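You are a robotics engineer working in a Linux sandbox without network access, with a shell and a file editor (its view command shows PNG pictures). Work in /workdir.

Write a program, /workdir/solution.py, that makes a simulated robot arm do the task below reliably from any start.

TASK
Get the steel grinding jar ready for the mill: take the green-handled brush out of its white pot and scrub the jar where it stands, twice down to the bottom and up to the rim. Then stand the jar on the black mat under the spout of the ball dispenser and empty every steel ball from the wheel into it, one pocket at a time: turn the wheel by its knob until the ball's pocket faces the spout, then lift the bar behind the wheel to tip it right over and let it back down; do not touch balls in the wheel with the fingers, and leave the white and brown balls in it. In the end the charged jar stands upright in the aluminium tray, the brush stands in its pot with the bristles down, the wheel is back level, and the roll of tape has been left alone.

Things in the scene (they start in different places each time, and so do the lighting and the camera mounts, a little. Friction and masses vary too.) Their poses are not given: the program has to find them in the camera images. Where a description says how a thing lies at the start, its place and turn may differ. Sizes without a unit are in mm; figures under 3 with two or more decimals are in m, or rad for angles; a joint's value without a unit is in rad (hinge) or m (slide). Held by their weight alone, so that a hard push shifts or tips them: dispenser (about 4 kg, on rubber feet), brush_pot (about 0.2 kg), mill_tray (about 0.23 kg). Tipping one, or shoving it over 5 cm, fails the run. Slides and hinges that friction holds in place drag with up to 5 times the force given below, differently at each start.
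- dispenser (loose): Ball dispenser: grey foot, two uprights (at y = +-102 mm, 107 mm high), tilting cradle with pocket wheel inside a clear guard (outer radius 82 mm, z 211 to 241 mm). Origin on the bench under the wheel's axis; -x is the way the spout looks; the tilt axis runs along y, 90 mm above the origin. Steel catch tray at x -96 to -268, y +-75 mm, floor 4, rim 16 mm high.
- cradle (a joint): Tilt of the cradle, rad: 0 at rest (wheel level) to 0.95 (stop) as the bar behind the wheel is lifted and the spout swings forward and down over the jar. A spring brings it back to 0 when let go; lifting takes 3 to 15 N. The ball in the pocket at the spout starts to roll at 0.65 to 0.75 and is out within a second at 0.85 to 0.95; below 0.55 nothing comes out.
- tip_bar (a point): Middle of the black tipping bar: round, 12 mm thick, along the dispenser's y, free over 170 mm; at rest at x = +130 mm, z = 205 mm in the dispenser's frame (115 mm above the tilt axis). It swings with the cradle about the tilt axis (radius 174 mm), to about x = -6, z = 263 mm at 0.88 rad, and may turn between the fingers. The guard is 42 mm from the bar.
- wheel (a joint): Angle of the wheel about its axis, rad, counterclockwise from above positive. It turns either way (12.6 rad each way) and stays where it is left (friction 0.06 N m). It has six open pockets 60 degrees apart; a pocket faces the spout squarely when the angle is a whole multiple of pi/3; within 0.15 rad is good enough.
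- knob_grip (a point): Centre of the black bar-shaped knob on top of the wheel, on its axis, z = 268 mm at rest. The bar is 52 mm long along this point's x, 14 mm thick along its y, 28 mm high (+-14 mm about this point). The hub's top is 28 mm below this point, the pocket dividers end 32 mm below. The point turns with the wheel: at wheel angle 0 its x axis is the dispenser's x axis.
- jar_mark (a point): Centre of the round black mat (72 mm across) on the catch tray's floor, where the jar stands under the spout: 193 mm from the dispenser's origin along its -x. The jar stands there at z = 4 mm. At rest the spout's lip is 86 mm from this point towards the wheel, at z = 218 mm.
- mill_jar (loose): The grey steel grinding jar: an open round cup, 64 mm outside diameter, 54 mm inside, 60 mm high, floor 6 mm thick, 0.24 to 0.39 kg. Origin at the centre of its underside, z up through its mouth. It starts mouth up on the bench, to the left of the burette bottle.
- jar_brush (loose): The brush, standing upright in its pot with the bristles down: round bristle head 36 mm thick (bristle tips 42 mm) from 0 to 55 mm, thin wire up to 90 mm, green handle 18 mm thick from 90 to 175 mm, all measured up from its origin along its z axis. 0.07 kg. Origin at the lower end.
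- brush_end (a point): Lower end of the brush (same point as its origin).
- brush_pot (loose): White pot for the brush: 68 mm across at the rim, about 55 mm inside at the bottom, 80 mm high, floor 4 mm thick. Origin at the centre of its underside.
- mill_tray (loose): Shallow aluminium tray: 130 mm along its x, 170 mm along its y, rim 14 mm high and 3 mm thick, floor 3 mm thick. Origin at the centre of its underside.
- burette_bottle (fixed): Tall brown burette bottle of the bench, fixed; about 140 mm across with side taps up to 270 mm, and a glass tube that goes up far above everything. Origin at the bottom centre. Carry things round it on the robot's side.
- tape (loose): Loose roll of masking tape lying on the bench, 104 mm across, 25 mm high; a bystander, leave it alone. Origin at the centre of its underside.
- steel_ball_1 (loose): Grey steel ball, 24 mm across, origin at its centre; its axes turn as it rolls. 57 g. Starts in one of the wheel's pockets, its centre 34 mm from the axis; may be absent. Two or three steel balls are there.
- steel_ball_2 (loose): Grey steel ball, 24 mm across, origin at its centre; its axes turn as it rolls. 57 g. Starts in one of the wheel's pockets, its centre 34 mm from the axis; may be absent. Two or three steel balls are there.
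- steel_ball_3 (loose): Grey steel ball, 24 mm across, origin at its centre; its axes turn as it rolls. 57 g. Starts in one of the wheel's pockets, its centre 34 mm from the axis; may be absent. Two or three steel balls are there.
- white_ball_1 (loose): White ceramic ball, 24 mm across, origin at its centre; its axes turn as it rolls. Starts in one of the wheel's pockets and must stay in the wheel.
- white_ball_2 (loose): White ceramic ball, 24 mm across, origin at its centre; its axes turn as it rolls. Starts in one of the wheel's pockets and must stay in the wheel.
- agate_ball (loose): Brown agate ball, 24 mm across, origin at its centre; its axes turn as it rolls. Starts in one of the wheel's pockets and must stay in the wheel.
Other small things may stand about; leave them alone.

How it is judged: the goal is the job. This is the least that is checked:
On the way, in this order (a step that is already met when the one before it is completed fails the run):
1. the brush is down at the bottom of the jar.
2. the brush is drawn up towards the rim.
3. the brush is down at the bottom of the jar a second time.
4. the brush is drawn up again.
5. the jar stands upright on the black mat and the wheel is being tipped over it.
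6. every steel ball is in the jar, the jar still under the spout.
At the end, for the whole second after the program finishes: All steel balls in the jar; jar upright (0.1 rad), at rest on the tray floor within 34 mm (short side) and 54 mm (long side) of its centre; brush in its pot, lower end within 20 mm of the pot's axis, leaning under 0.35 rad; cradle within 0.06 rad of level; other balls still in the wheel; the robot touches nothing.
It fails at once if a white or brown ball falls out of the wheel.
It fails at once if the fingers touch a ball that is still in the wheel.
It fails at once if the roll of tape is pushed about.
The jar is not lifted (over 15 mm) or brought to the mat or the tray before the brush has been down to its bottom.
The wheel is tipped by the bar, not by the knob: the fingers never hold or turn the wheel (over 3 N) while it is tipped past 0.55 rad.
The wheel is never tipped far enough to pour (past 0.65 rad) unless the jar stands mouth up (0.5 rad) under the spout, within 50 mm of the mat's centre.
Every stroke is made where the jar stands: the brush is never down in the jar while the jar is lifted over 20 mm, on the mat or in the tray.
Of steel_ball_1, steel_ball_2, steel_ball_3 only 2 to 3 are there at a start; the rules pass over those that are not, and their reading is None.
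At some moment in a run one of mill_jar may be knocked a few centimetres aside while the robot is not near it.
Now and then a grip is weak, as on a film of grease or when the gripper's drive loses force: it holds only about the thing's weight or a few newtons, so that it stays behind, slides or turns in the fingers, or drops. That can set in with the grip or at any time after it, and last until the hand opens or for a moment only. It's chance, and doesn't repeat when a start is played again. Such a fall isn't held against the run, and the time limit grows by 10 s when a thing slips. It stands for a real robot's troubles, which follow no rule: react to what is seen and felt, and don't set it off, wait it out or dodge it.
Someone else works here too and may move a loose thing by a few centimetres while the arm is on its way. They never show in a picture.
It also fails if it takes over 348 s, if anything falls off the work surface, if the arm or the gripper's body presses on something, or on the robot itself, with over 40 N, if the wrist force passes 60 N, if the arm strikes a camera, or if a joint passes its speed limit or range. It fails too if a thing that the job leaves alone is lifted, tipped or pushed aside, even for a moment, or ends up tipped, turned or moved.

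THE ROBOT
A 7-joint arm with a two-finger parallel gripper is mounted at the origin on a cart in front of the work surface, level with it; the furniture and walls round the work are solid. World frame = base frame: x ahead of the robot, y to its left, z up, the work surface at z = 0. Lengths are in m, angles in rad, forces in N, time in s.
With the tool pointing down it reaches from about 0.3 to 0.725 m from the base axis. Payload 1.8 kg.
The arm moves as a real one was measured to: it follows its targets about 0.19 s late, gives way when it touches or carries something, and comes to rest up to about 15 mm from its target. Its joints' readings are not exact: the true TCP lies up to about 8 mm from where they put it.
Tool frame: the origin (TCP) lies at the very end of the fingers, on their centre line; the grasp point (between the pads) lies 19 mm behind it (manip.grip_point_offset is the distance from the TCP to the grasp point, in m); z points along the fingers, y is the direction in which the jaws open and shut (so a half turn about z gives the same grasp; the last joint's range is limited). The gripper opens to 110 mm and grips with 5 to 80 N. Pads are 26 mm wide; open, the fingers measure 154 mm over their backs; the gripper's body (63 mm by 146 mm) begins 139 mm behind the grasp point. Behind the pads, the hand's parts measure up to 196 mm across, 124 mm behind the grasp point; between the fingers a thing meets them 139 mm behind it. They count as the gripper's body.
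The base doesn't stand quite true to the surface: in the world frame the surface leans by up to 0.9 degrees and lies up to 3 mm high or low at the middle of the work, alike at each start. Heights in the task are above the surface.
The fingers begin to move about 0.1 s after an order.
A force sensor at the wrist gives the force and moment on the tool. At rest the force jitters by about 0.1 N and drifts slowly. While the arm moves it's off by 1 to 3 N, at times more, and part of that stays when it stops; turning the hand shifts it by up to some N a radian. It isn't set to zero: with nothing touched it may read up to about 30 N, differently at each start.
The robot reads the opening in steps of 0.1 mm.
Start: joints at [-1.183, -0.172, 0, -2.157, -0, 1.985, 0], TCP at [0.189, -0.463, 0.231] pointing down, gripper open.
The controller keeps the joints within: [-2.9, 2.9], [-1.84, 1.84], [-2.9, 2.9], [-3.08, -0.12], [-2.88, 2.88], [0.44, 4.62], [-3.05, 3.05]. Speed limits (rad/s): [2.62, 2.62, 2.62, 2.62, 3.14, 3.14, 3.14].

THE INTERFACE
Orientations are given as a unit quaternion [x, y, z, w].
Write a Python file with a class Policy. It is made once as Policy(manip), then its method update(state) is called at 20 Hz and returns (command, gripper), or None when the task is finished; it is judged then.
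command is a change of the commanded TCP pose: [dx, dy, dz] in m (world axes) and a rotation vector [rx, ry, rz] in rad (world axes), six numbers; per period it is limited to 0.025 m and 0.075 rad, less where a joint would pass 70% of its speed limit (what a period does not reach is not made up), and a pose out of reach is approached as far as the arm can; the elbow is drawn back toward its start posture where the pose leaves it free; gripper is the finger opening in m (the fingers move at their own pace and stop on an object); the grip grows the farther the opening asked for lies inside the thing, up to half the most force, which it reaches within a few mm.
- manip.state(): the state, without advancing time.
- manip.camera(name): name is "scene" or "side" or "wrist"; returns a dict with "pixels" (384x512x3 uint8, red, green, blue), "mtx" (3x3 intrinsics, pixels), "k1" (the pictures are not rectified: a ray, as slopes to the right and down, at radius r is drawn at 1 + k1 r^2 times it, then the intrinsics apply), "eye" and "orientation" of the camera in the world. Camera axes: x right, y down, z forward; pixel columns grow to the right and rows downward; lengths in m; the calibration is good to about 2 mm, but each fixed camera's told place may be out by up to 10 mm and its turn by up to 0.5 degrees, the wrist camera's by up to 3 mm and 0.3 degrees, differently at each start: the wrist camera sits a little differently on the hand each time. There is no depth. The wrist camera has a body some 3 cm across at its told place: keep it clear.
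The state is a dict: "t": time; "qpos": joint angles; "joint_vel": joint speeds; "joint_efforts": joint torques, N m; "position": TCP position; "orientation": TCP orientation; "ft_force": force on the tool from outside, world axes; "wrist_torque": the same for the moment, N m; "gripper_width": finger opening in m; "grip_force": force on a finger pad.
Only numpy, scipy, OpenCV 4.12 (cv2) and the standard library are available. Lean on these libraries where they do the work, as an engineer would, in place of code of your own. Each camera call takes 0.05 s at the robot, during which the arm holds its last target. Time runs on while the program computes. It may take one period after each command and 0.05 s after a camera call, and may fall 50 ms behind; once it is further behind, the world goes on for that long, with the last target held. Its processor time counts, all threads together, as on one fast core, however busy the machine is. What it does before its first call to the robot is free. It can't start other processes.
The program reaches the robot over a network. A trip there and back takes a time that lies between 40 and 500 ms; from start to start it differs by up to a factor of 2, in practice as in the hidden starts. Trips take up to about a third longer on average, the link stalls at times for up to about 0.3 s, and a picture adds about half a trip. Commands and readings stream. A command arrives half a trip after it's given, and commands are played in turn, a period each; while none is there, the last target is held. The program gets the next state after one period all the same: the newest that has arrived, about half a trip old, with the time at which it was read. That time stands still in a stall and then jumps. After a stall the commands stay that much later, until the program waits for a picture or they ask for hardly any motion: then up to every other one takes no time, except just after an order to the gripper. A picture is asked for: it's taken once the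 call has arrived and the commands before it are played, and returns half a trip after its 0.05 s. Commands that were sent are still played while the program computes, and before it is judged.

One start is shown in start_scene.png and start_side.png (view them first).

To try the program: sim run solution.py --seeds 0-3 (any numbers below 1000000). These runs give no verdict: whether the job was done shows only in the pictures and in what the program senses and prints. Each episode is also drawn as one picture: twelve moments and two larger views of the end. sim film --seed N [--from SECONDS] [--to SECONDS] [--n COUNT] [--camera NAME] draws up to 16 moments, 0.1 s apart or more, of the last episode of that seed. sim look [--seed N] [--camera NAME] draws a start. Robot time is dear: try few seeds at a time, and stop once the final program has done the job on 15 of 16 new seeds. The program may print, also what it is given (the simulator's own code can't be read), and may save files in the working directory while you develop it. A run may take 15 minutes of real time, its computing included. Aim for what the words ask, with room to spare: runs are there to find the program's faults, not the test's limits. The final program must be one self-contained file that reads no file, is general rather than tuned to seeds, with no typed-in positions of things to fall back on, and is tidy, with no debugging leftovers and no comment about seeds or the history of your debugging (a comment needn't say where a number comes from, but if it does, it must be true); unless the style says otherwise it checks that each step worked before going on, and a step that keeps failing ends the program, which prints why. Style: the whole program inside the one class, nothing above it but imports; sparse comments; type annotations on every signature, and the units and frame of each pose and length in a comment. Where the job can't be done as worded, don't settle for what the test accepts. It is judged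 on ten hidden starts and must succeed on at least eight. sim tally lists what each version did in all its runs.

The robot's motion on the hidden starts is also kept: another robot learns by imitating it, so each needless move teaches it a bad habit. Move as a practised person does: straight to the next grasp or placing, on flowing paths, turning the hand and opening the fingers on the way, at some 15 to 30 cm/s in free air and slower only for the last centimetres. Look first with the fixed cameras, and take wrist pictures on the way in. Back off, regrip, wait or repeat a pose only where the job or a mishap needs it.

View /workdir/start_scene.png

View /workdir/start_side.png

```bash
cd /workdir; ls -la; sim --help; sim run --help; sim look --help; sim film --help; nproc; python3 -V
```

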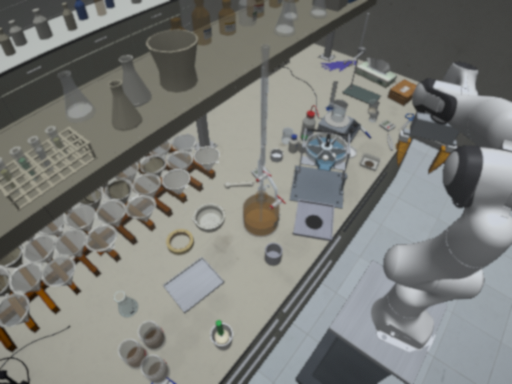

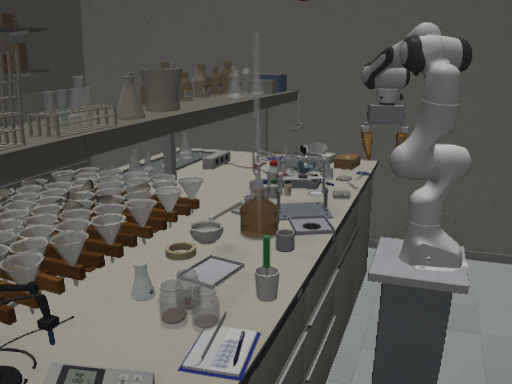

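```text
total 548
drwxr-xr-x  3 agent agent   4096 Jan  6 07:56 .
drwxr-xr-x 23 root  root    4096 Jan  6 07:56 ..
drwxr-xr-x  2 agent agent   4096 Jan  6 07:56 pics
-rw-r--r--  1 agent agent 246061 Jan  1  1970 start_scene.png
-rw-r--r--  1 agent agent 297151 Jan  1  1970 start_side.png
usage: sim [-h] {run,look,film,tally} ...

positional arguments:
  {run,look,film,tally}

options:
  -h, --help            show this help message and exit
usage: sim run [-h] [--seeds SEEDS] [--film] program

positional arguments:
  program

options:
  -h, --help     show this help message and exit
  --seeds SEEDS
  --film
usage: sim look [-h] [--seed SEED] [--camera CAMERA]

options:
  -h, --help       show this help message and exit
  --seed SEED
  --camera CAMERA
usage: sim film [-h] [--seed SEED] [--from START] [--to STOP] [--n N]
                [--camera CAMERA]

options:
  -h, --help       show this help message and exit
  --seed SEED
  --from START
  --to STOP
  --n N
  --camera CAMERA
4
Python 3.13.15
```

```bash
cd /workdir; rm d/*; cat > probe.py <<'E'
import numpy as np, cv2, pickle, time, os
class Policy:
    def __init__(s, m):
        out={'st':m.state()}
        for n in ('scene','side','wrist'):
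            out[n]=m.camera(n)
        f='d/start_%d.pkl'%(time.time_ns())
        pickle.dump(out,open(f,'wb')); print(f, m.state()['t'], out['scene']['eye'], out['side']['eye'],out['wrist']['eye'])
    def update(s, st): return None
E
sim run probe.py --seeds 0-11 | grep -E "seed|start_" ; sim look --seed 1; ls pics . 
```

```text
seed 0: ran (1.89 s)
    d/start_1799222274793152846.pkl 0.5417 [0.10577935 0.5984531  1.05426213] [-0.00907707  1.45084463  0.58501739] [ 0.2035242  -0.5418144   0.45348655]
seed 1: ran (1.87 s)
    d/start_1799222278148371366.pkl 0.525 [0.12368807 0.61799403 1.05300751] [0.00847647 1.45566172 0.60875718] [ 0.20352464 -0.54181428  0.45348226]
seed 2: ran (1.87 s)
    d/start_1799222278060506113.pkl 0.5417 [0.09980542 0.60142279 1.05882316] [0.01468685 1.45303079 0.60461498] [ 0.20352771 -0.54181853  0.45347727]
seed 3: ran (1.84 s)
    d/start_1799222278106541346.pkl 0.5 [0.11063317 0.6140483  1.06331266] [-0.00965222  1.45233294  0.6018729 ] [ 0.20352554 -0.54181589  0.45348393]
seed 4: ran (1.89 s)
    d/start_1799222281813031567.pkl 0.55 [0.1160831  0.62444678 1.07788004] [-0.00175018  1.45557813  0.60993085] [ 0.2035236  -0.54181276  0.45348212]
seed 5: ran (2.04 s)
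    d/start_1799222284739541150.pkl 0.6917 [0.112695   0.62902061 1.05481462] [0.01831247 1.44577268 0.59600988] [ 0.20352766 -0.54181873  0.45347986]
seed 6: ran (1.94 s)
    d/start_1799222284419437931.pkl 0.5917 [0.124163   0.6306005  1.07952195] [-0.00825277  1.44906103  0.61359069] [ 0.20352468 -0.54181464  0.45348305]
seed 7: ran (1.84 s)
    d/start_1799222284813656523.pkl 0.5 [0.0915379  0.60832816 1.04986142] [-0.00864639  1.43374795  0.58118513] [ 0.20352372 -0.54181257  0.45347964]
seed 8: ran (1.87 s)
    d/start_1799222288475916263.pkl 0.5333 [0.09277806 0.61811644 1.07232395] [0.01737245 1.4578612  0.60408981] [ 0.20352808 -0.54181892  0.45347709]
seed 9: ran (1.74 s)
    d/start_1799222290709731021.pkl 0.4167 [0.10050294 0.63245575 1.05198765] [0.00787203 1.43291456 0.59185547] [ 0.20352565 -0.54181546  0.45347824]
seed 10: ran (1.91 s)
    d/start_1799222291205319445.pkl 0.5583 [0.09257551 0.62321118 1.0517424 ] [0.00519086 1.47456336 0.58736004] [ 0.20352448 -0.54181451  0.45348398]
seed 11: ran (1.82 s)
    d/start_1799222291128617020.pkl 0.4667 [0.09224875 0.62344274 1.07179873] [-0.00244866  1.44786901  0.59449195] [ 0.2035266  -0.54181631  0.45347469]
picture: /workdir/pics/look_1.png
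.:
d
pics
probe.py
start_scene.png
start_side.png

pics:
look_1.png
```

```bash
cd /workdir/d; i=0; for n in 274793152846 278148371366 278060506113 278106541346 281813031567 284739541150 284419437931 284813656523 288475916263 290709731021 291205319445 291128617020; do mv start_1799222$n.pkl s$i.pkl; i=$((i+1)); done; cd ..
cat > util.py <<'E'
import numpy as np, cv2, pickle
from scipy.spatial.transform import Rotation as R
def load(f): return pickle.load(open(f,'rb'))
def proj(c,P):
    P=np.asarray(P,float); q=(P-c['eye'])@R.from_quat(c['orientation']).as_matrix()
    s=q[...,:2]/q[...,2:]; s=s*(1+c['k1']*(s**2).sum(-1,keepdims=True))
    return s*c['mtx'][0,0]+c['mtx'][:2,2]
def ortho(c,x0,x1,y0,y1,z=0,res=0.001):
    xs=np.arange(x1,x0,-res); ys=np.arange(y1,y0,-res)
    X,Y=np.meshgrid(xs,ys,indexing='ij'); uv=proj(c,np.stack([X,Y,np.full_like(X,z)],-1)).astype(np.float32)
    return cv2.remap(c['pixels'],uv[...,0],uv[...,1],cv2.INTER_CUBIC)
def save(f,im): cv2.imwrite(f,im[...,::-1])
def up(im,k): return cv2.resize(im,None,fx=k,fy=k,interpolation=cv2.INTER_CUBIC)
def grid(ims,n):
    ims=list(ims)
    while len(ims)%n: ims.append(np.zeros_like(ims[0]))
    return np.vstack([np.hstack(ims[i:i+n]) for i in range(0,len(ims),n)])
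E
python3 -c "
from util import *
D=[load(f'd/s{i}.pkl') for i in range(12)]
save('a.png',grid([up(d['scene']['pixels'][90:384,130:420],1.6) for d in D],4))
save('b.png',grid([up(d['side']['pixels'][120:340,130:400],1.7) for d in D],4))
save('c.png',np.hstack([up(D[0]['scene']['pixels'][100:260,240:400],5),up(D[0]['side']['pixels'][120:280,220:380],5)]))
save('w.png',up(D[0]['wrist']['pixels'],2))
"
```

View /workdir/a.png

View /workdir/b.png

View /workdir/c.png

View /workdir/w.png

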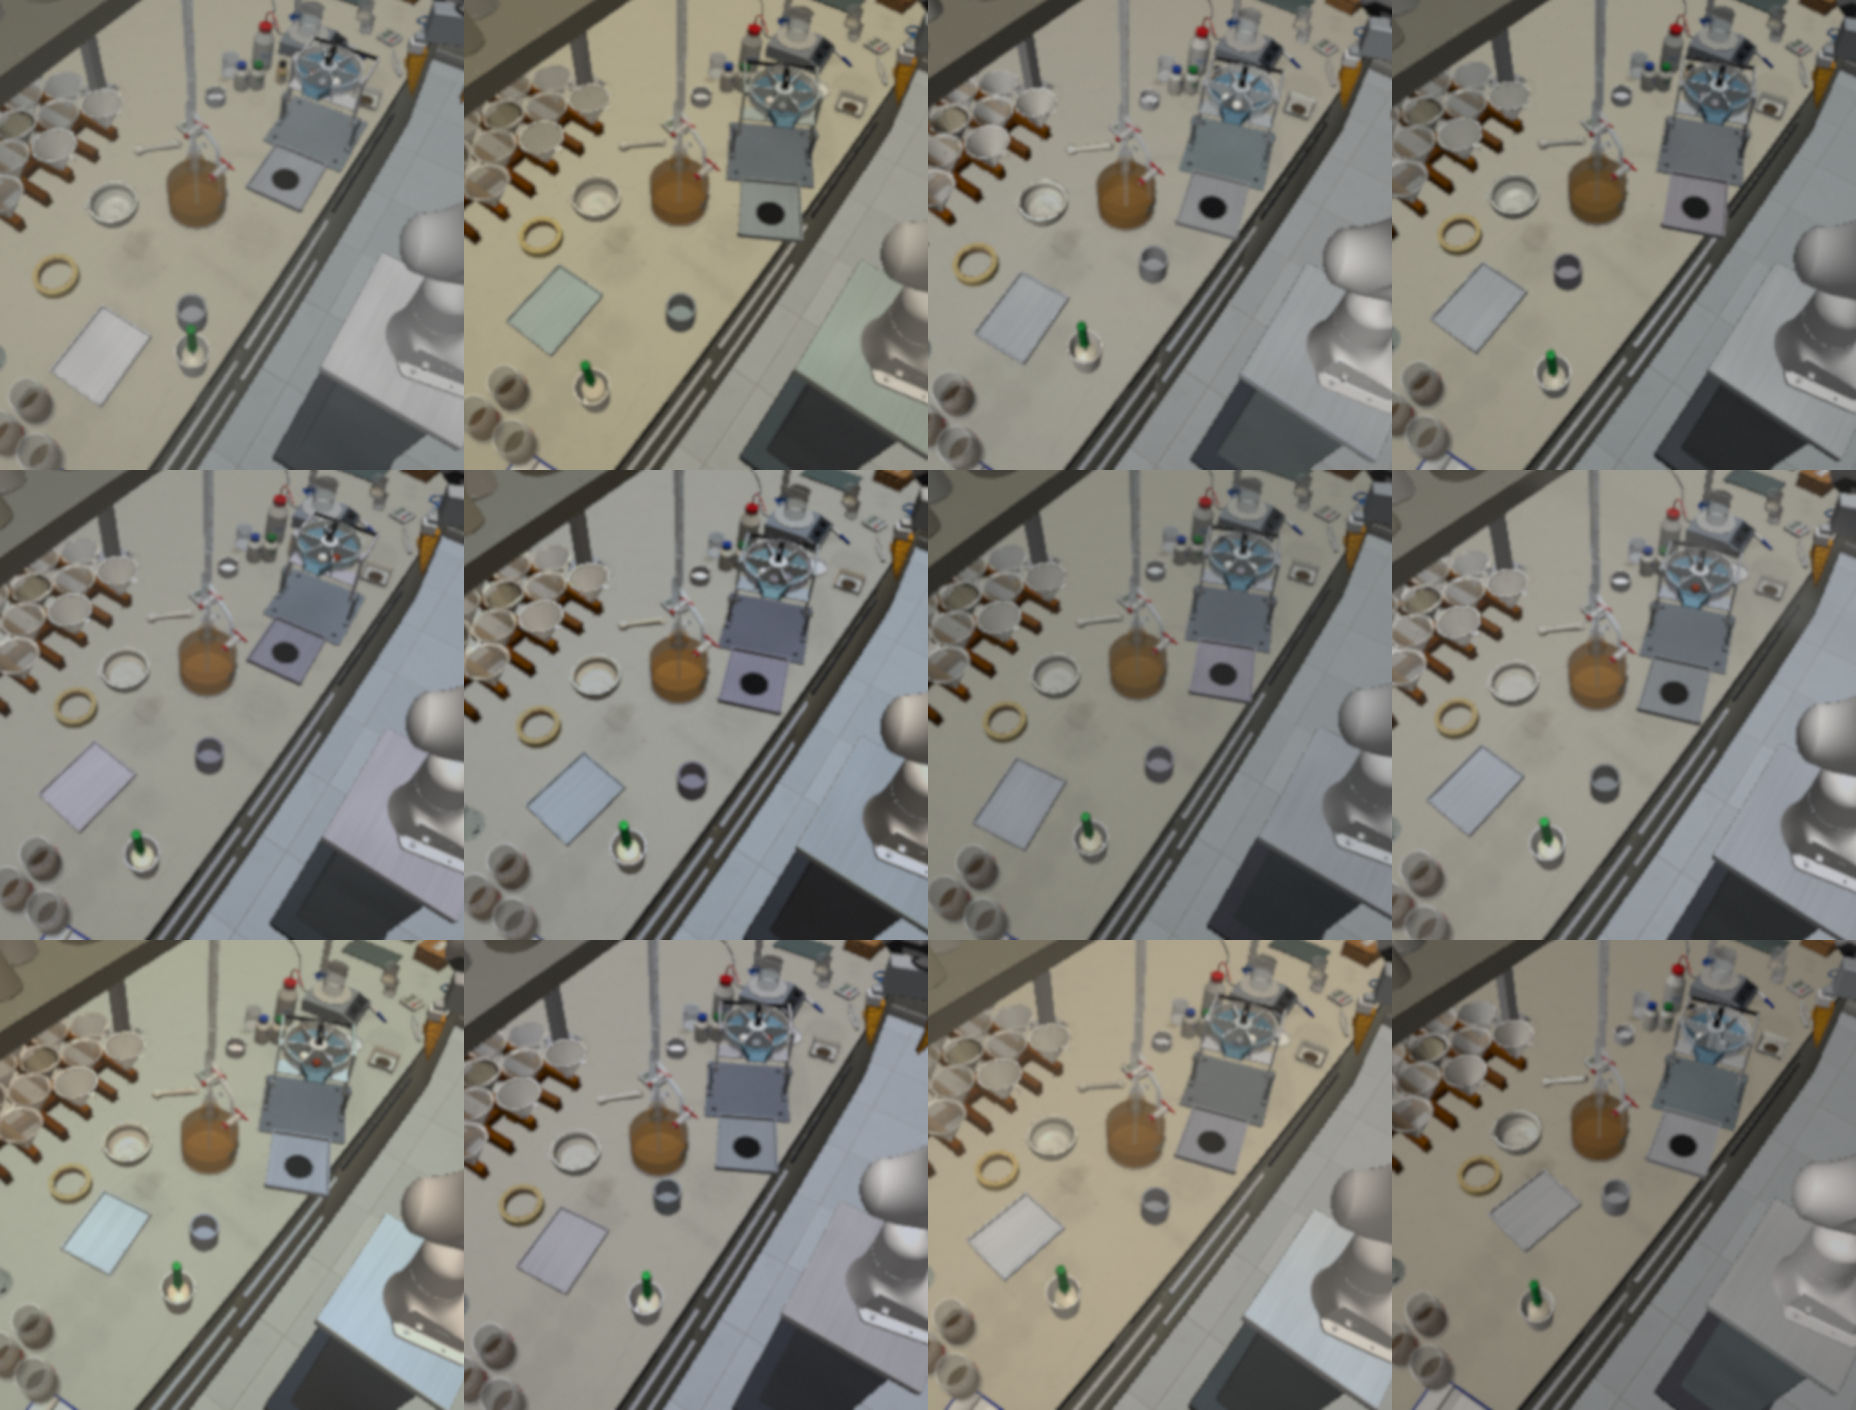

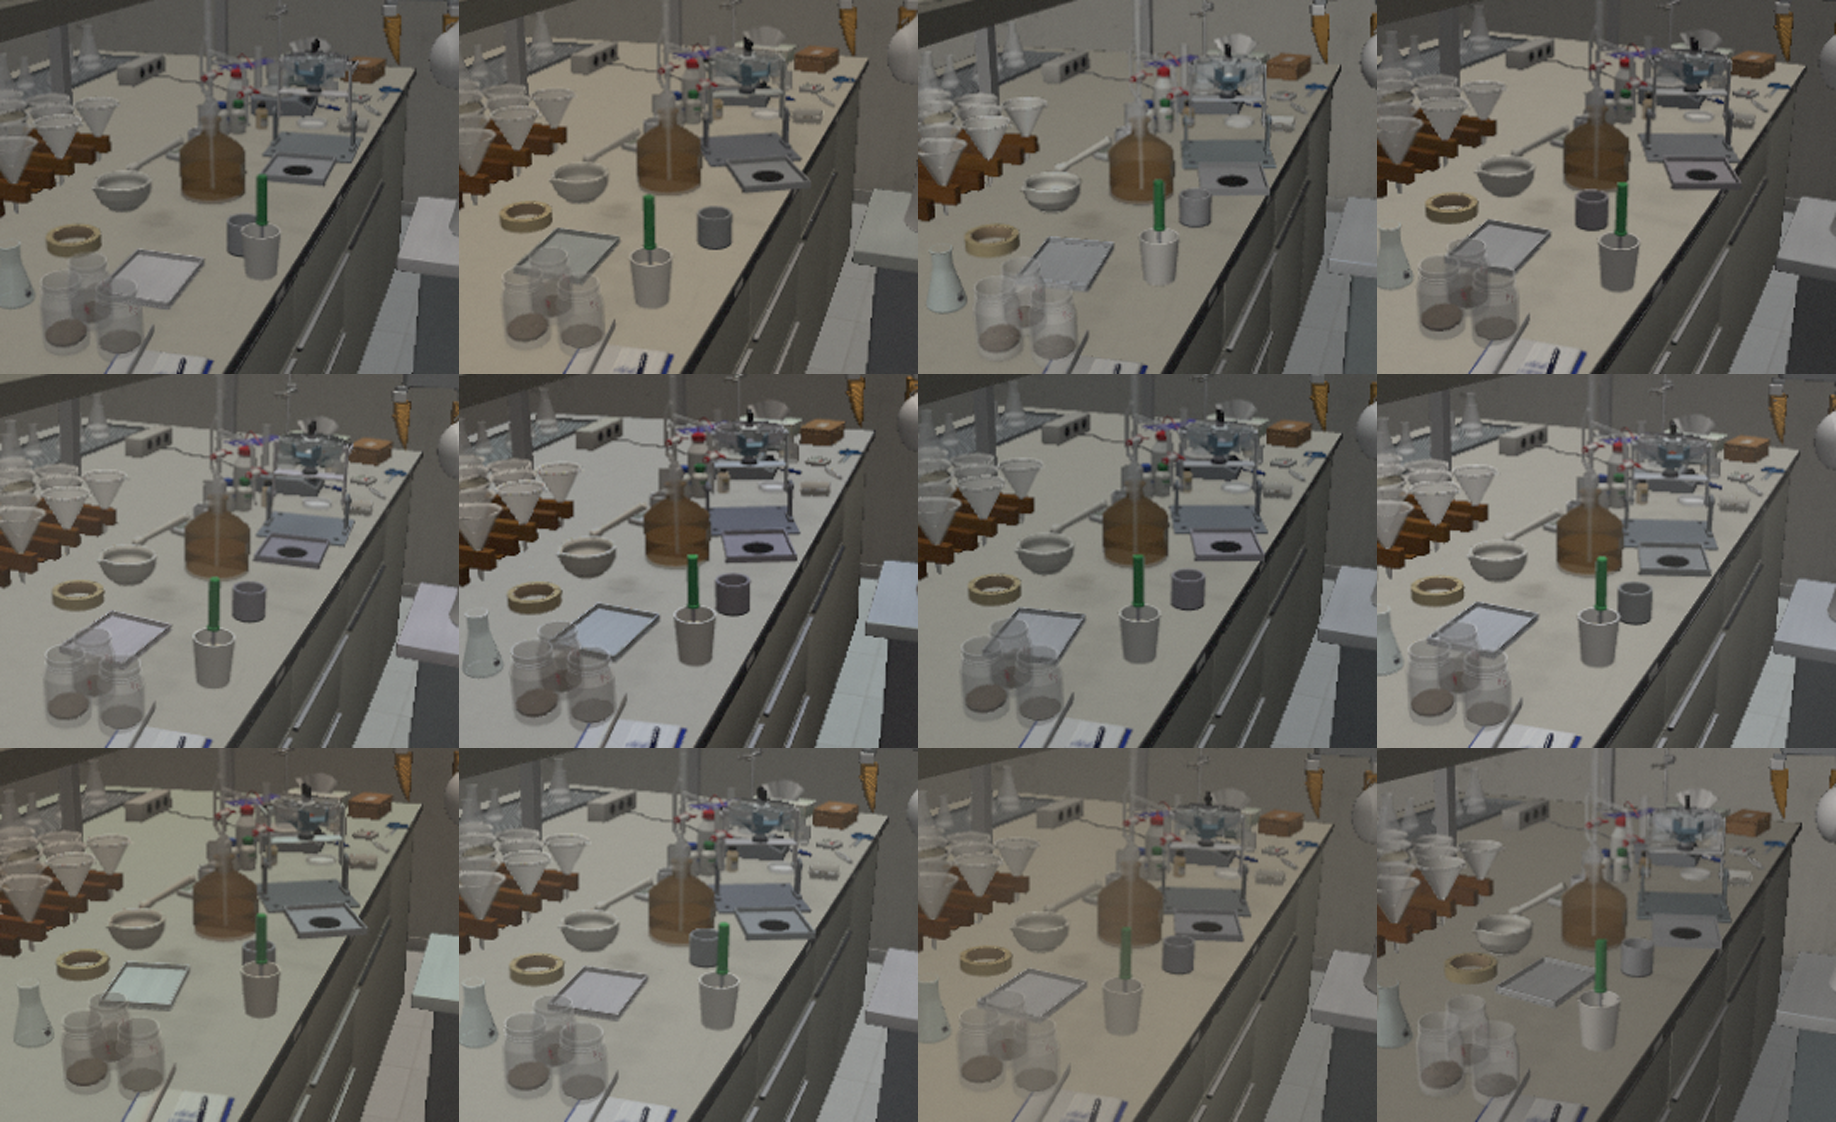

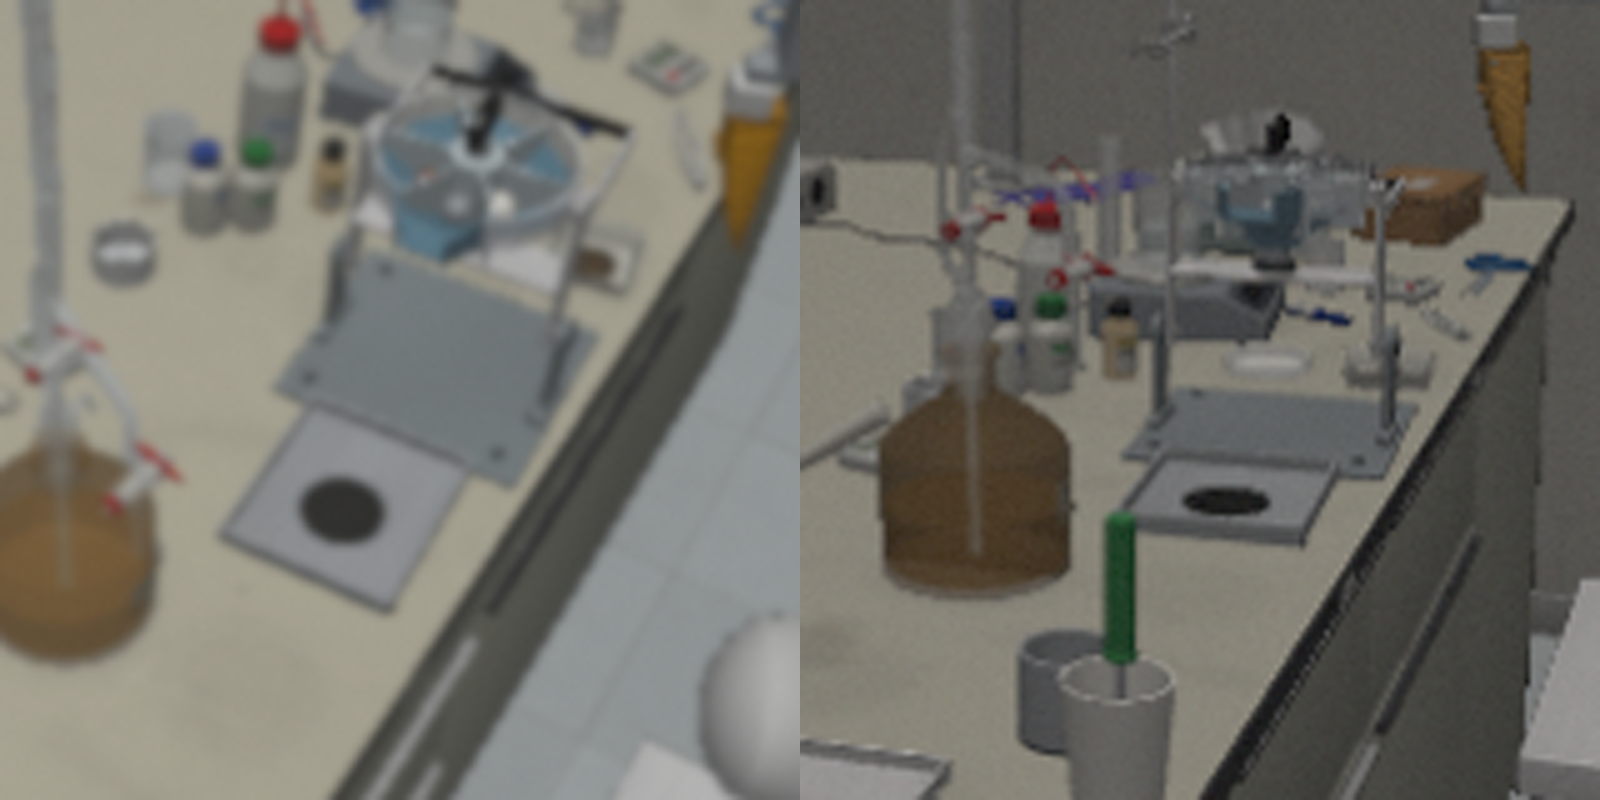

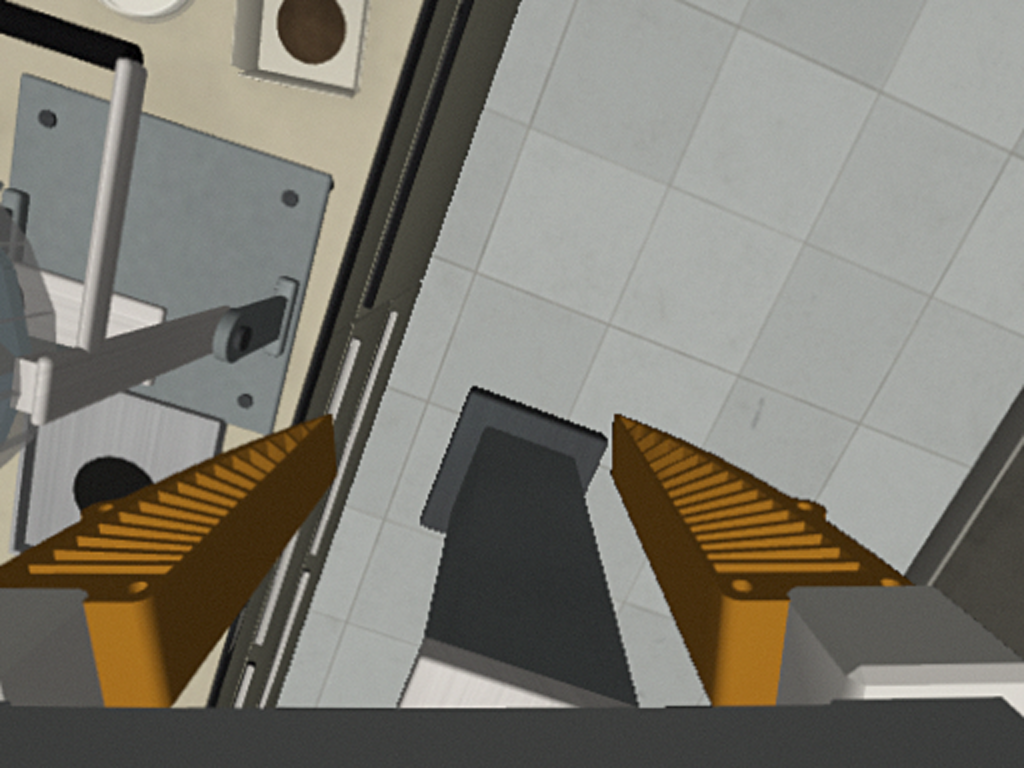

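```bash
cd /workdir; python3 -c "
from util import *
D=[load(f'd/s{i}.pkl') for i in range(12)]
ims=[]
for d in D[:4]:
    im=ortho(d['scene'],0.2,0.85,-0.75,0.65,0,0.0015)
    for y in np.arange(-0.7,0.65,0.1):
        u=int((0.65-y)/0.0015); cv2.line(im,(u,0),(u,1000),(255,0,0),1); cv2.putText(im,'%.1f'%y,(u,12),0,0.4,(255,255,0))
    for x in np.arange(0.2,0.85,0.1):
        u=int((0.85-x)/0.0015); cv2.line(im,(0,u),(1000,u),(255,0,0),1); cv2.putText(im,'%.1f'%x,(0,u),0,0.4,(255,255,0))
    ims.append(im)
save('a.png',grid(ims,2))
for d in D[:3]:
  st=d['st'];c=d['wrist'];Rt=R.from_quat(st['orientation'])
  print(Rt.as_matrix().round(3), Rt.inv().apply(c['eye']-st['position']), (Rt.inv()*R.from_quat(c['orientation'])).as_matrix().round(4),c['mtx'],c['k1'])
"
```

View /workdir/a.png

```text
[[ 0.378 -0.926  0.001]
 [-0.926 -0.378 -0.002]
 [ 0.002  0.    -1.   ]] [ 0.07837084  0.01661142 -0.22120345] [[-6.000e-04 -9.722e-01 -2.344e-01]
 [ 1.000e+00 -2.000e-04 -1.700e-03]
 [ 1.600e-03 -2.344e-01  9.721e-01]] [[292.40874262   0.         254.48976582]
 [  0.         292.40874262 189.32442459]
 [  0.           0.           1.        ]] -0.016068789553935245
[[ 0.378 -0.926  0.001]
 [-0.926 -0.378 -0.002]
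 [ 0.002  0.    -1.   ]] [ 0.07836966  0.01661062 -0.22120213] [[-6.000e-04 -9.722e-01 -2.344e-01]
 [ 1.000e+00 -2.000e-04 -1.700e-03]
 [ 1.600e-03 -2.344e-01  9.721e-01]] [[292.40874262   0.         254.48976582]
 [  0.         292.40874262 189.32442459]
 [  0.           0.           1.        ]] -0.016068789553935245
[[ 0.378 -0.926  0.001]
 [-0.926 -0.378 -0.002]
 [ 0.002  0.    -1.   ]] [ 0.07837327  0.01661422 -0.22119423] [[-6.000e-04 -9.721e-01 -2.344e-01]
 [ 1.000e+00 -2.000e-04 -1.700e-03]
 [ 1.600e-03 -2.344e-01  9.721e-01]] [[292.40874262   0.         254.48976582]
 [  0.         292.40874262 189.32442459]
 [  0.           0.           1.        ]] -0.016068789553935245
```

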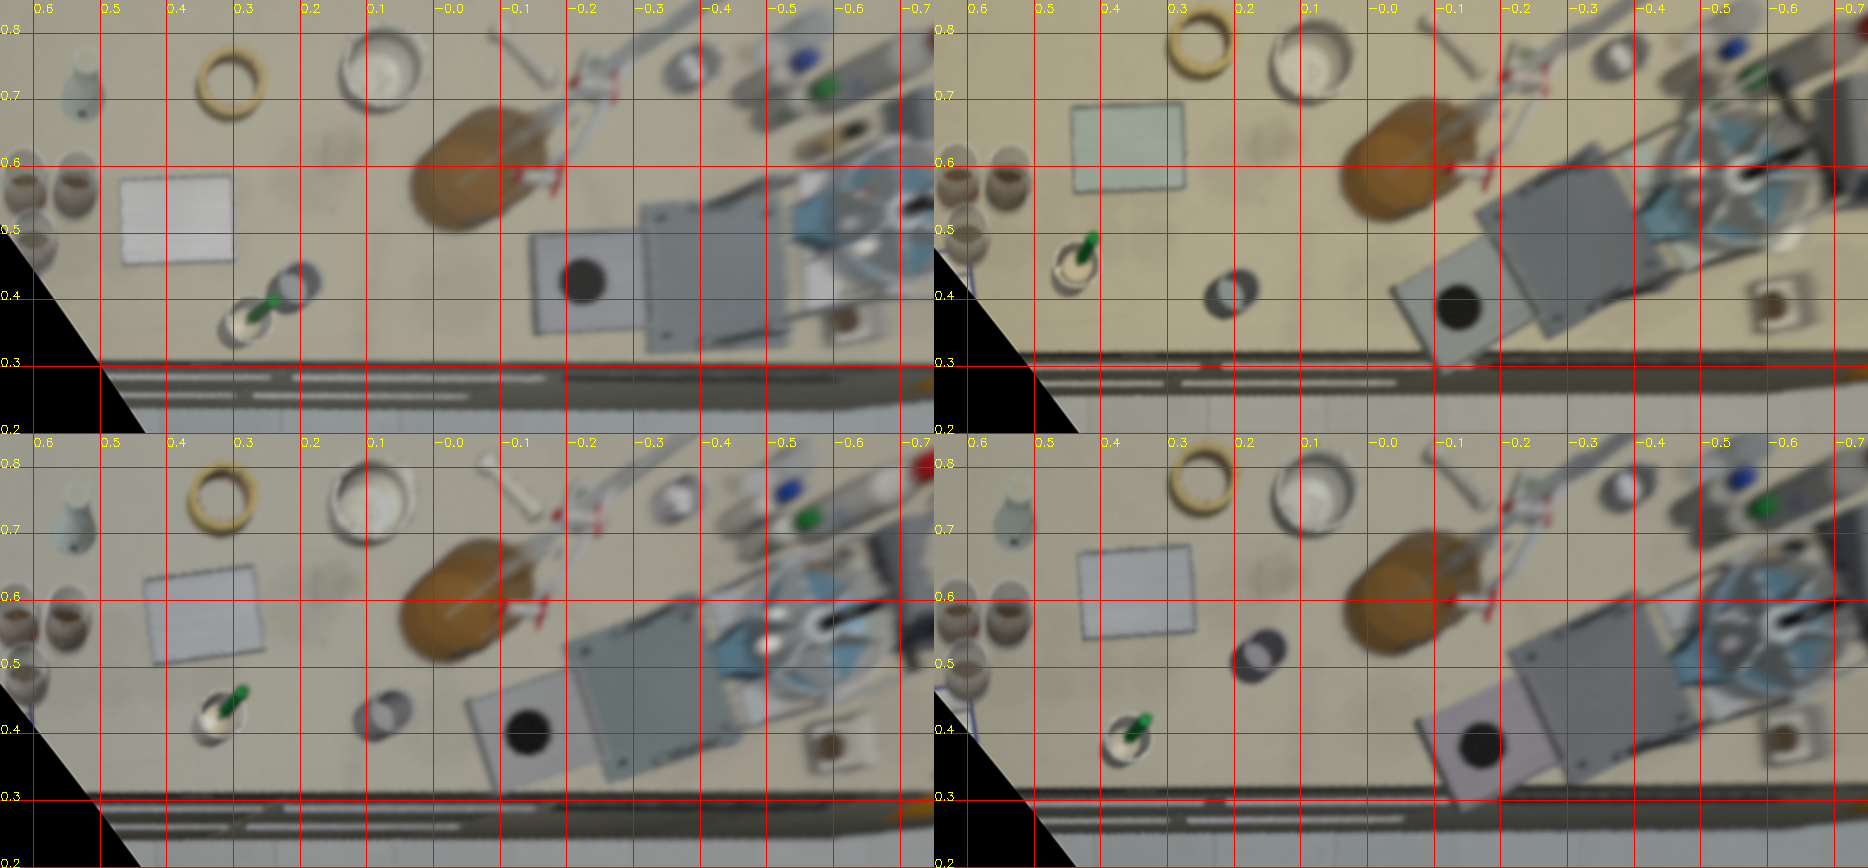

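```bash
cd /workdir; cat > kin.py <<'E'
import numpy as np
from scipy.spatial.transform import Rotation as R
DH=[(0,.333,0),(0,0,-np.pi/2),(0,.316,np.pi/2),(.0825,0,np.pi/2),(-.0825,.384,-np.pi/2),(0,0,np.pi/2),(.088,0,np.pi/2)]
def fk(q,L=0.107):
    T=np.eye(4)
    for (a,d,al),t in zip(DH,q):
        ca,sa,c,s=np.cos(al),np.sin(al),np.cos(t),np.sin(t)
        T=T@np.array([[c,-s,0,a],[s*ca,c*ca,-sa,-d*sa],[s*sa,c*sa,ca,d*ca],[0,0,0,1]])
    T[:3,3]+=T[:3,2]*L
    return T
if __name__=='__main__':
    from util import *
    st=load('d/s0.pkl')['st']; T=fk(st['qpos']); print(T, st['position'])
E
python3 kin.py
cat > sc.py <<'E'
from util import *
import time
def plan(c,img,o,shape,res,z):
    Y,X=np.mgrid[:shape[0],:shape[1]].astype(np.float32)
    uv=proj(c,np.stack([o[0]+X*res,o[1]+Y*res,np.full_like(X,z)],-1)).astype(np.float32)
    return cv2.remap(img,uv[...,0],uv[...,1],cv2.INTER_LINEAR,borderMode=cv2.BORDER_REPLICATE)
def field(im,sat):
    gx=cv2.Sobel(im,-1,1,0,scale=1/8);gy=cv2.Sobel(im,-1,0,1,scale=1/8)
    a=(gx*gx-gy*gy).sum(-1);b=2*(gx*gy).sum(-1);m=(gx*gx+gy*gy).sum(-1)+sat**2
    return a/m,b/m
def circ(r,cx=0,cy=0,n=None):
    t=np.linspace(0,2*np.pi,n or 120,endpoint=False); return np.c_[cx+r*np.cos(t),cy+r*np.sin(t),t]
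def seg(a,b):
    a=np.array(a);b=np.array(b);n=int(np.linalg.norm(b-a)/.0015); d=b-a
    return np.c_[np.linspace(a,b,n),np.full(n,np.arctan2(d[1],d[0])+np.pi/2)]
def rect(x0,x1,y0,y1): return np.vstack([seg((x0,y0),(x1,y0)),seg((x1,y0),(x1,y1)),seg((x1,y1),(x0,y1)),seg((x0,y1),(x0,y0))])
def match(c,model,o,shape,res,yaws,sat=.02):
    img=np.log(c['pixels'].astype(np.float32)+10)
    S=np.zeros((len(yaws),)+shape,np.float32); N=sum(len(p) for z,p in model)
    for z,p in model:
        F=field(plan(c,img,o,shape,res,z),sat)
        F=[cv2.GaussianBlur(f,(0,0),.7) for f in F]
        for i,y in enumerate(yaws):
            q=(p[:,0]+1j*p[:,1])*np.exp(1j*y)/res; h=int(np.abs(q).max()+2)
            for f,w in zip(F,(np.cos(2*(p[:,2]+y)),np.sin(2*(p[:,2]+y)))):
                K=np.zeros((2*h+1,)*2,np.float32); np.add.at(K,(np.rint(q.imag).astype(int)+h,np.rint(q.real).astype(int)+h),w/N)
                S[i]+=cv2.filter2D(f,-1,K,borderType=cv2.BORDER_CONSTANT)
    return S
def peaks(S,o,res,yaws,n=3):
    M=S.max(0).copy();out=[]
    for k in range(n):
        j,i=np.unravel_index(M.argmax(),M.shape); out.append(np.round([o[0]+i*res,o[1]+j*res,yaws[S[:,j,i].argmax()],M[j,i]],3).tolist()); cv2.circle(M,(int(i),int(j)),int(.04/res),-1,-1)
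    return out
if __name__=='__main__':
  o=(.25,-.6);res=.003;shape=(400,180)
  for s in range(12):
    c=load(f'd/s{s}.pkl')['scene']; print(s)
    for name,model,yaws in [('jar',[(.06,circ(.031)),(0.0,circ(.032))],[0]),('tray',[(.010,rect(-.065,.065,-.085,.085))],np.arange(-1.57,1.57,.06)),('disp',[(.008,np.vstack([circ(.036),rect(-.075,.097,-.075,.075)]))],np.arange(-3.14,3.14,.1))]:
        t=time.process_time();S=match(c,model,o,shape,res,yaws);print('  ',name,peaks(S,o,res,yaws),round(time.process_time()-t,2))
E
python3 sc.py
```

```text
[[ 3.78352757e-01 -9.25661122e-01  8.23746087e-04  1.89232370e-01]
 [-9.25658690e-01 -3.78353652e-01 -2.12218729e-03 -4.62942118e-01]
 [ 2.27609361e-03  4.04276891e-05 -9.99997409e-01  4.73404005e-01]
 [ 0.00000000e+00  0.00000000e+00  0.00000000e+00  1.00000000e+00]] [ 0.18943114 -0.4634542   0.23210463]
0
   jar [[0.409, 0.222, 0.0, 0.719], [0.559, 0.54, 0.0, 0.71], [0.355, 0.297, 0.0, 0.537]] 0.13
   tray [[0.424, -0.222, 0.05, 0.698], [0.52, 0.387, 0.05, 0.697], [0.376, -0.222, -0.01, 0.484]] 0.46
   disp [[0.424, -0.21, -1.54, 0.818], [0.427, -0.249, 1.66, 0.498], [0.391, -0.231, 0.06, 0.46]] 0.6
1
   jar [[0.403, 0.216, 0.0, 0.831], [0.568, 0.543, 0.0, 0.737], [0.436, 0.447, 0.0, 0.522]] 0.03
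   tray [[0.628, 0.36, 0.05, 0.818], [0.397, -0.144, 0.53, 0.565], [0.589, -0.033, 0.53, 0.51]] 0.47
   disp [[0.391, -0.135, -1.04, 0.739], [0.625, 0.372, -1.54, 0.479], [0.598, -0.048, 2.16, 0.39]] 0.61
2
   jar [[0.418, 0.093, 0.0, 0.818], [0.559, 0.552, 0.0, 0.636], [0.742, 0.321, 0.0, 0.513]] 0.03
   tray [[0.58, 0.348, 0.11, 0.73], [0.412, -0.135, 0.29, 0.548], [0.376, -0.153, 0.11, 0.508]] 0.48
   disp [[0.4, -0.129, -1.24, 0.776], [0.412, -0.168, 1.86, 0.47], [0.373, -0.159, 0.26, 0.4]] 0.61
3
   jar [[0.505, 0.177, 0.0, 0.844], [0.565, 0.54, 0.0, 0.761], [0.379, 0.372, 0.0, 0.537]] 0.04
   tray [[0.613, 0.348, 0.05, 0.791], [0.391, -0.18, 0.41, 0.597], [0.592, -0.042, 0.53, 0.482]] 0.47
   disp [[0.385, -0.174, -1.14, 0.791], [0.61, 0.36, -1.54, 0.479], [0.601, -0.054, 2.16, 0.411]] 0.58
4
   jar [[0.43, 0.162, 0.0, 0.848], [0.556, 0.54, 0.0, 0.745], [0.4, 0.417, 0.0, 0.557]] 0.03
   tray [[0.598, 0.363, -0.07, 0.757], [0.451, -0.225, 0.11, 0.657], [0.586, -0.042, 0.77, 0.467]] 0.46
   disp [[0.451, -0.201, -1.44, 0.853], [0.454, -0.24, 1.66, 0.556], [0.391, -0.222, 0.06, 0.415]] 0.57
5
   jar [[0.394, 0.18, 0.0, 0.853], [0.565, 0.537, 0.0, 0.734], [0.403, 0.375, 0.0, 0.578]] 0.03
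   tray [[0.577, 0.345, -0.07, 0.82], [0.439, -0.135, 0.35, 0.584], [0.592, -0.045, 0.53, 0.554]] 0.45
   disp [[0.427, -0.132, -1.24, 0.828], [0.445, -0.168, 1.96, 0.511], [0.601, -0.06, 2.16, 0.457]] 0.57
6
   jar [[0.409, 0.159, 0.0, 0.845], [0.574, 0.546, 0.0, 0.738], [0.421, 0.378, 0.0, 0.564]] 0.03
   tray [[0.61, 0.39, 0.17, 0.805], [0.43, -0.15, 0.41, 0.536], [0.391, -0.174, 0.17, 0.504]] 0.46
   disp [[0.418, -0.15, -1.14, 0.754], [0.607, 0.399, -1.44, 0.448], [0.61, -0.051, 2.16, 0.403]] 0.58
7
   jar [[0.394, 0.183, 0.0, 0.845], [0.556, 0.543, 0.0, 0.707], [0.4, 0.36, 0.0, 0.596]] 0.03
   tray [[0.616, 0.345, -0.01, 0.814], [0.421, -0.12, 0.35, 0.598], [0.373, -0.141, 0.11, 0.5]] 0.48
   disp [[0.406, -0.114, -1.24, 0.834], [0.418, -0.153, 1.96, 0.499], [0.613, 0.336, 1.56, 0.473]] 0.64
8
   jar [[0.445, 0.156, 0.0, 0.836], [0.574, 0.531, 0.0, 0.721], [0.4, 0.297, 0.0, 0.616]] 0.03
   tray [[0.619, 0.279, 0.17, 0.784], [0.388, -0.153, 0.53, 0.528], [0.595, -0.054, 0.59, 0.493]] 0.47
   disp [[0.388, -0.141, -1.04, 0.716], [0.643, 0.27, 1.76, 0.454], [0.607, -0.069, 2.26, 0.419]] 0.58
9
   jar [[0.478, 0.087, 0.0, 0.809], [0.559, 0.546, 0.0, 0.744], [0.373, 0.315, 0.0, 0.581]] 0.03
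   tray [[0.601, 0.312, 0.11, 0.808], [0.412, -0.156, 0.47, 0.597], [0.583, -0.036, 0.59, 0.524]] 0.48
   disp [[0.4, -0.153, -1.04, 0.76], [0.421, -0.186, 2.06, 0.479], [0.616, 0.297, 1.66, 0.47]] 0.6
10
   jar [[0.427, 0.093, 0.0, 0.835], [0.568, 0.546, 0.0, 0.702], [0.442, -0.165, 0.0, 0.523]] 0.03
   tray [[0.619, 0.333, -0.07, 0.77], [0.43, -0.159, 0.35, 0.585], [0.586, -0.036, 0.59, 0.474]] 0.48
   disp [[0.436, -0.147, -1.24, 0.854], [0.448, -0.186, 1.86, 0.462], [0.628, 0.342, -1.64, 0.45]] 0.6
11
   jar [[0.43, 0.09, 0.0, 0.776], [0.556, 0.534, 0.0, 0.67], [0.4, -0.159, 0.0, 0.499]] 0.03
   tray [[0.553, 0.219, -0.13, 0.682], [0.37, -0.162, 0.17, 0.547], [0.409, -0.147, 0.29, 0.535]] 0.46
   disp [[0.394, -0.141, -1.24, 0.753], [0.406, -0.18, 1.86, 0.453], [0.577, 0.204, 1.46, 0.386]] 0.59
```

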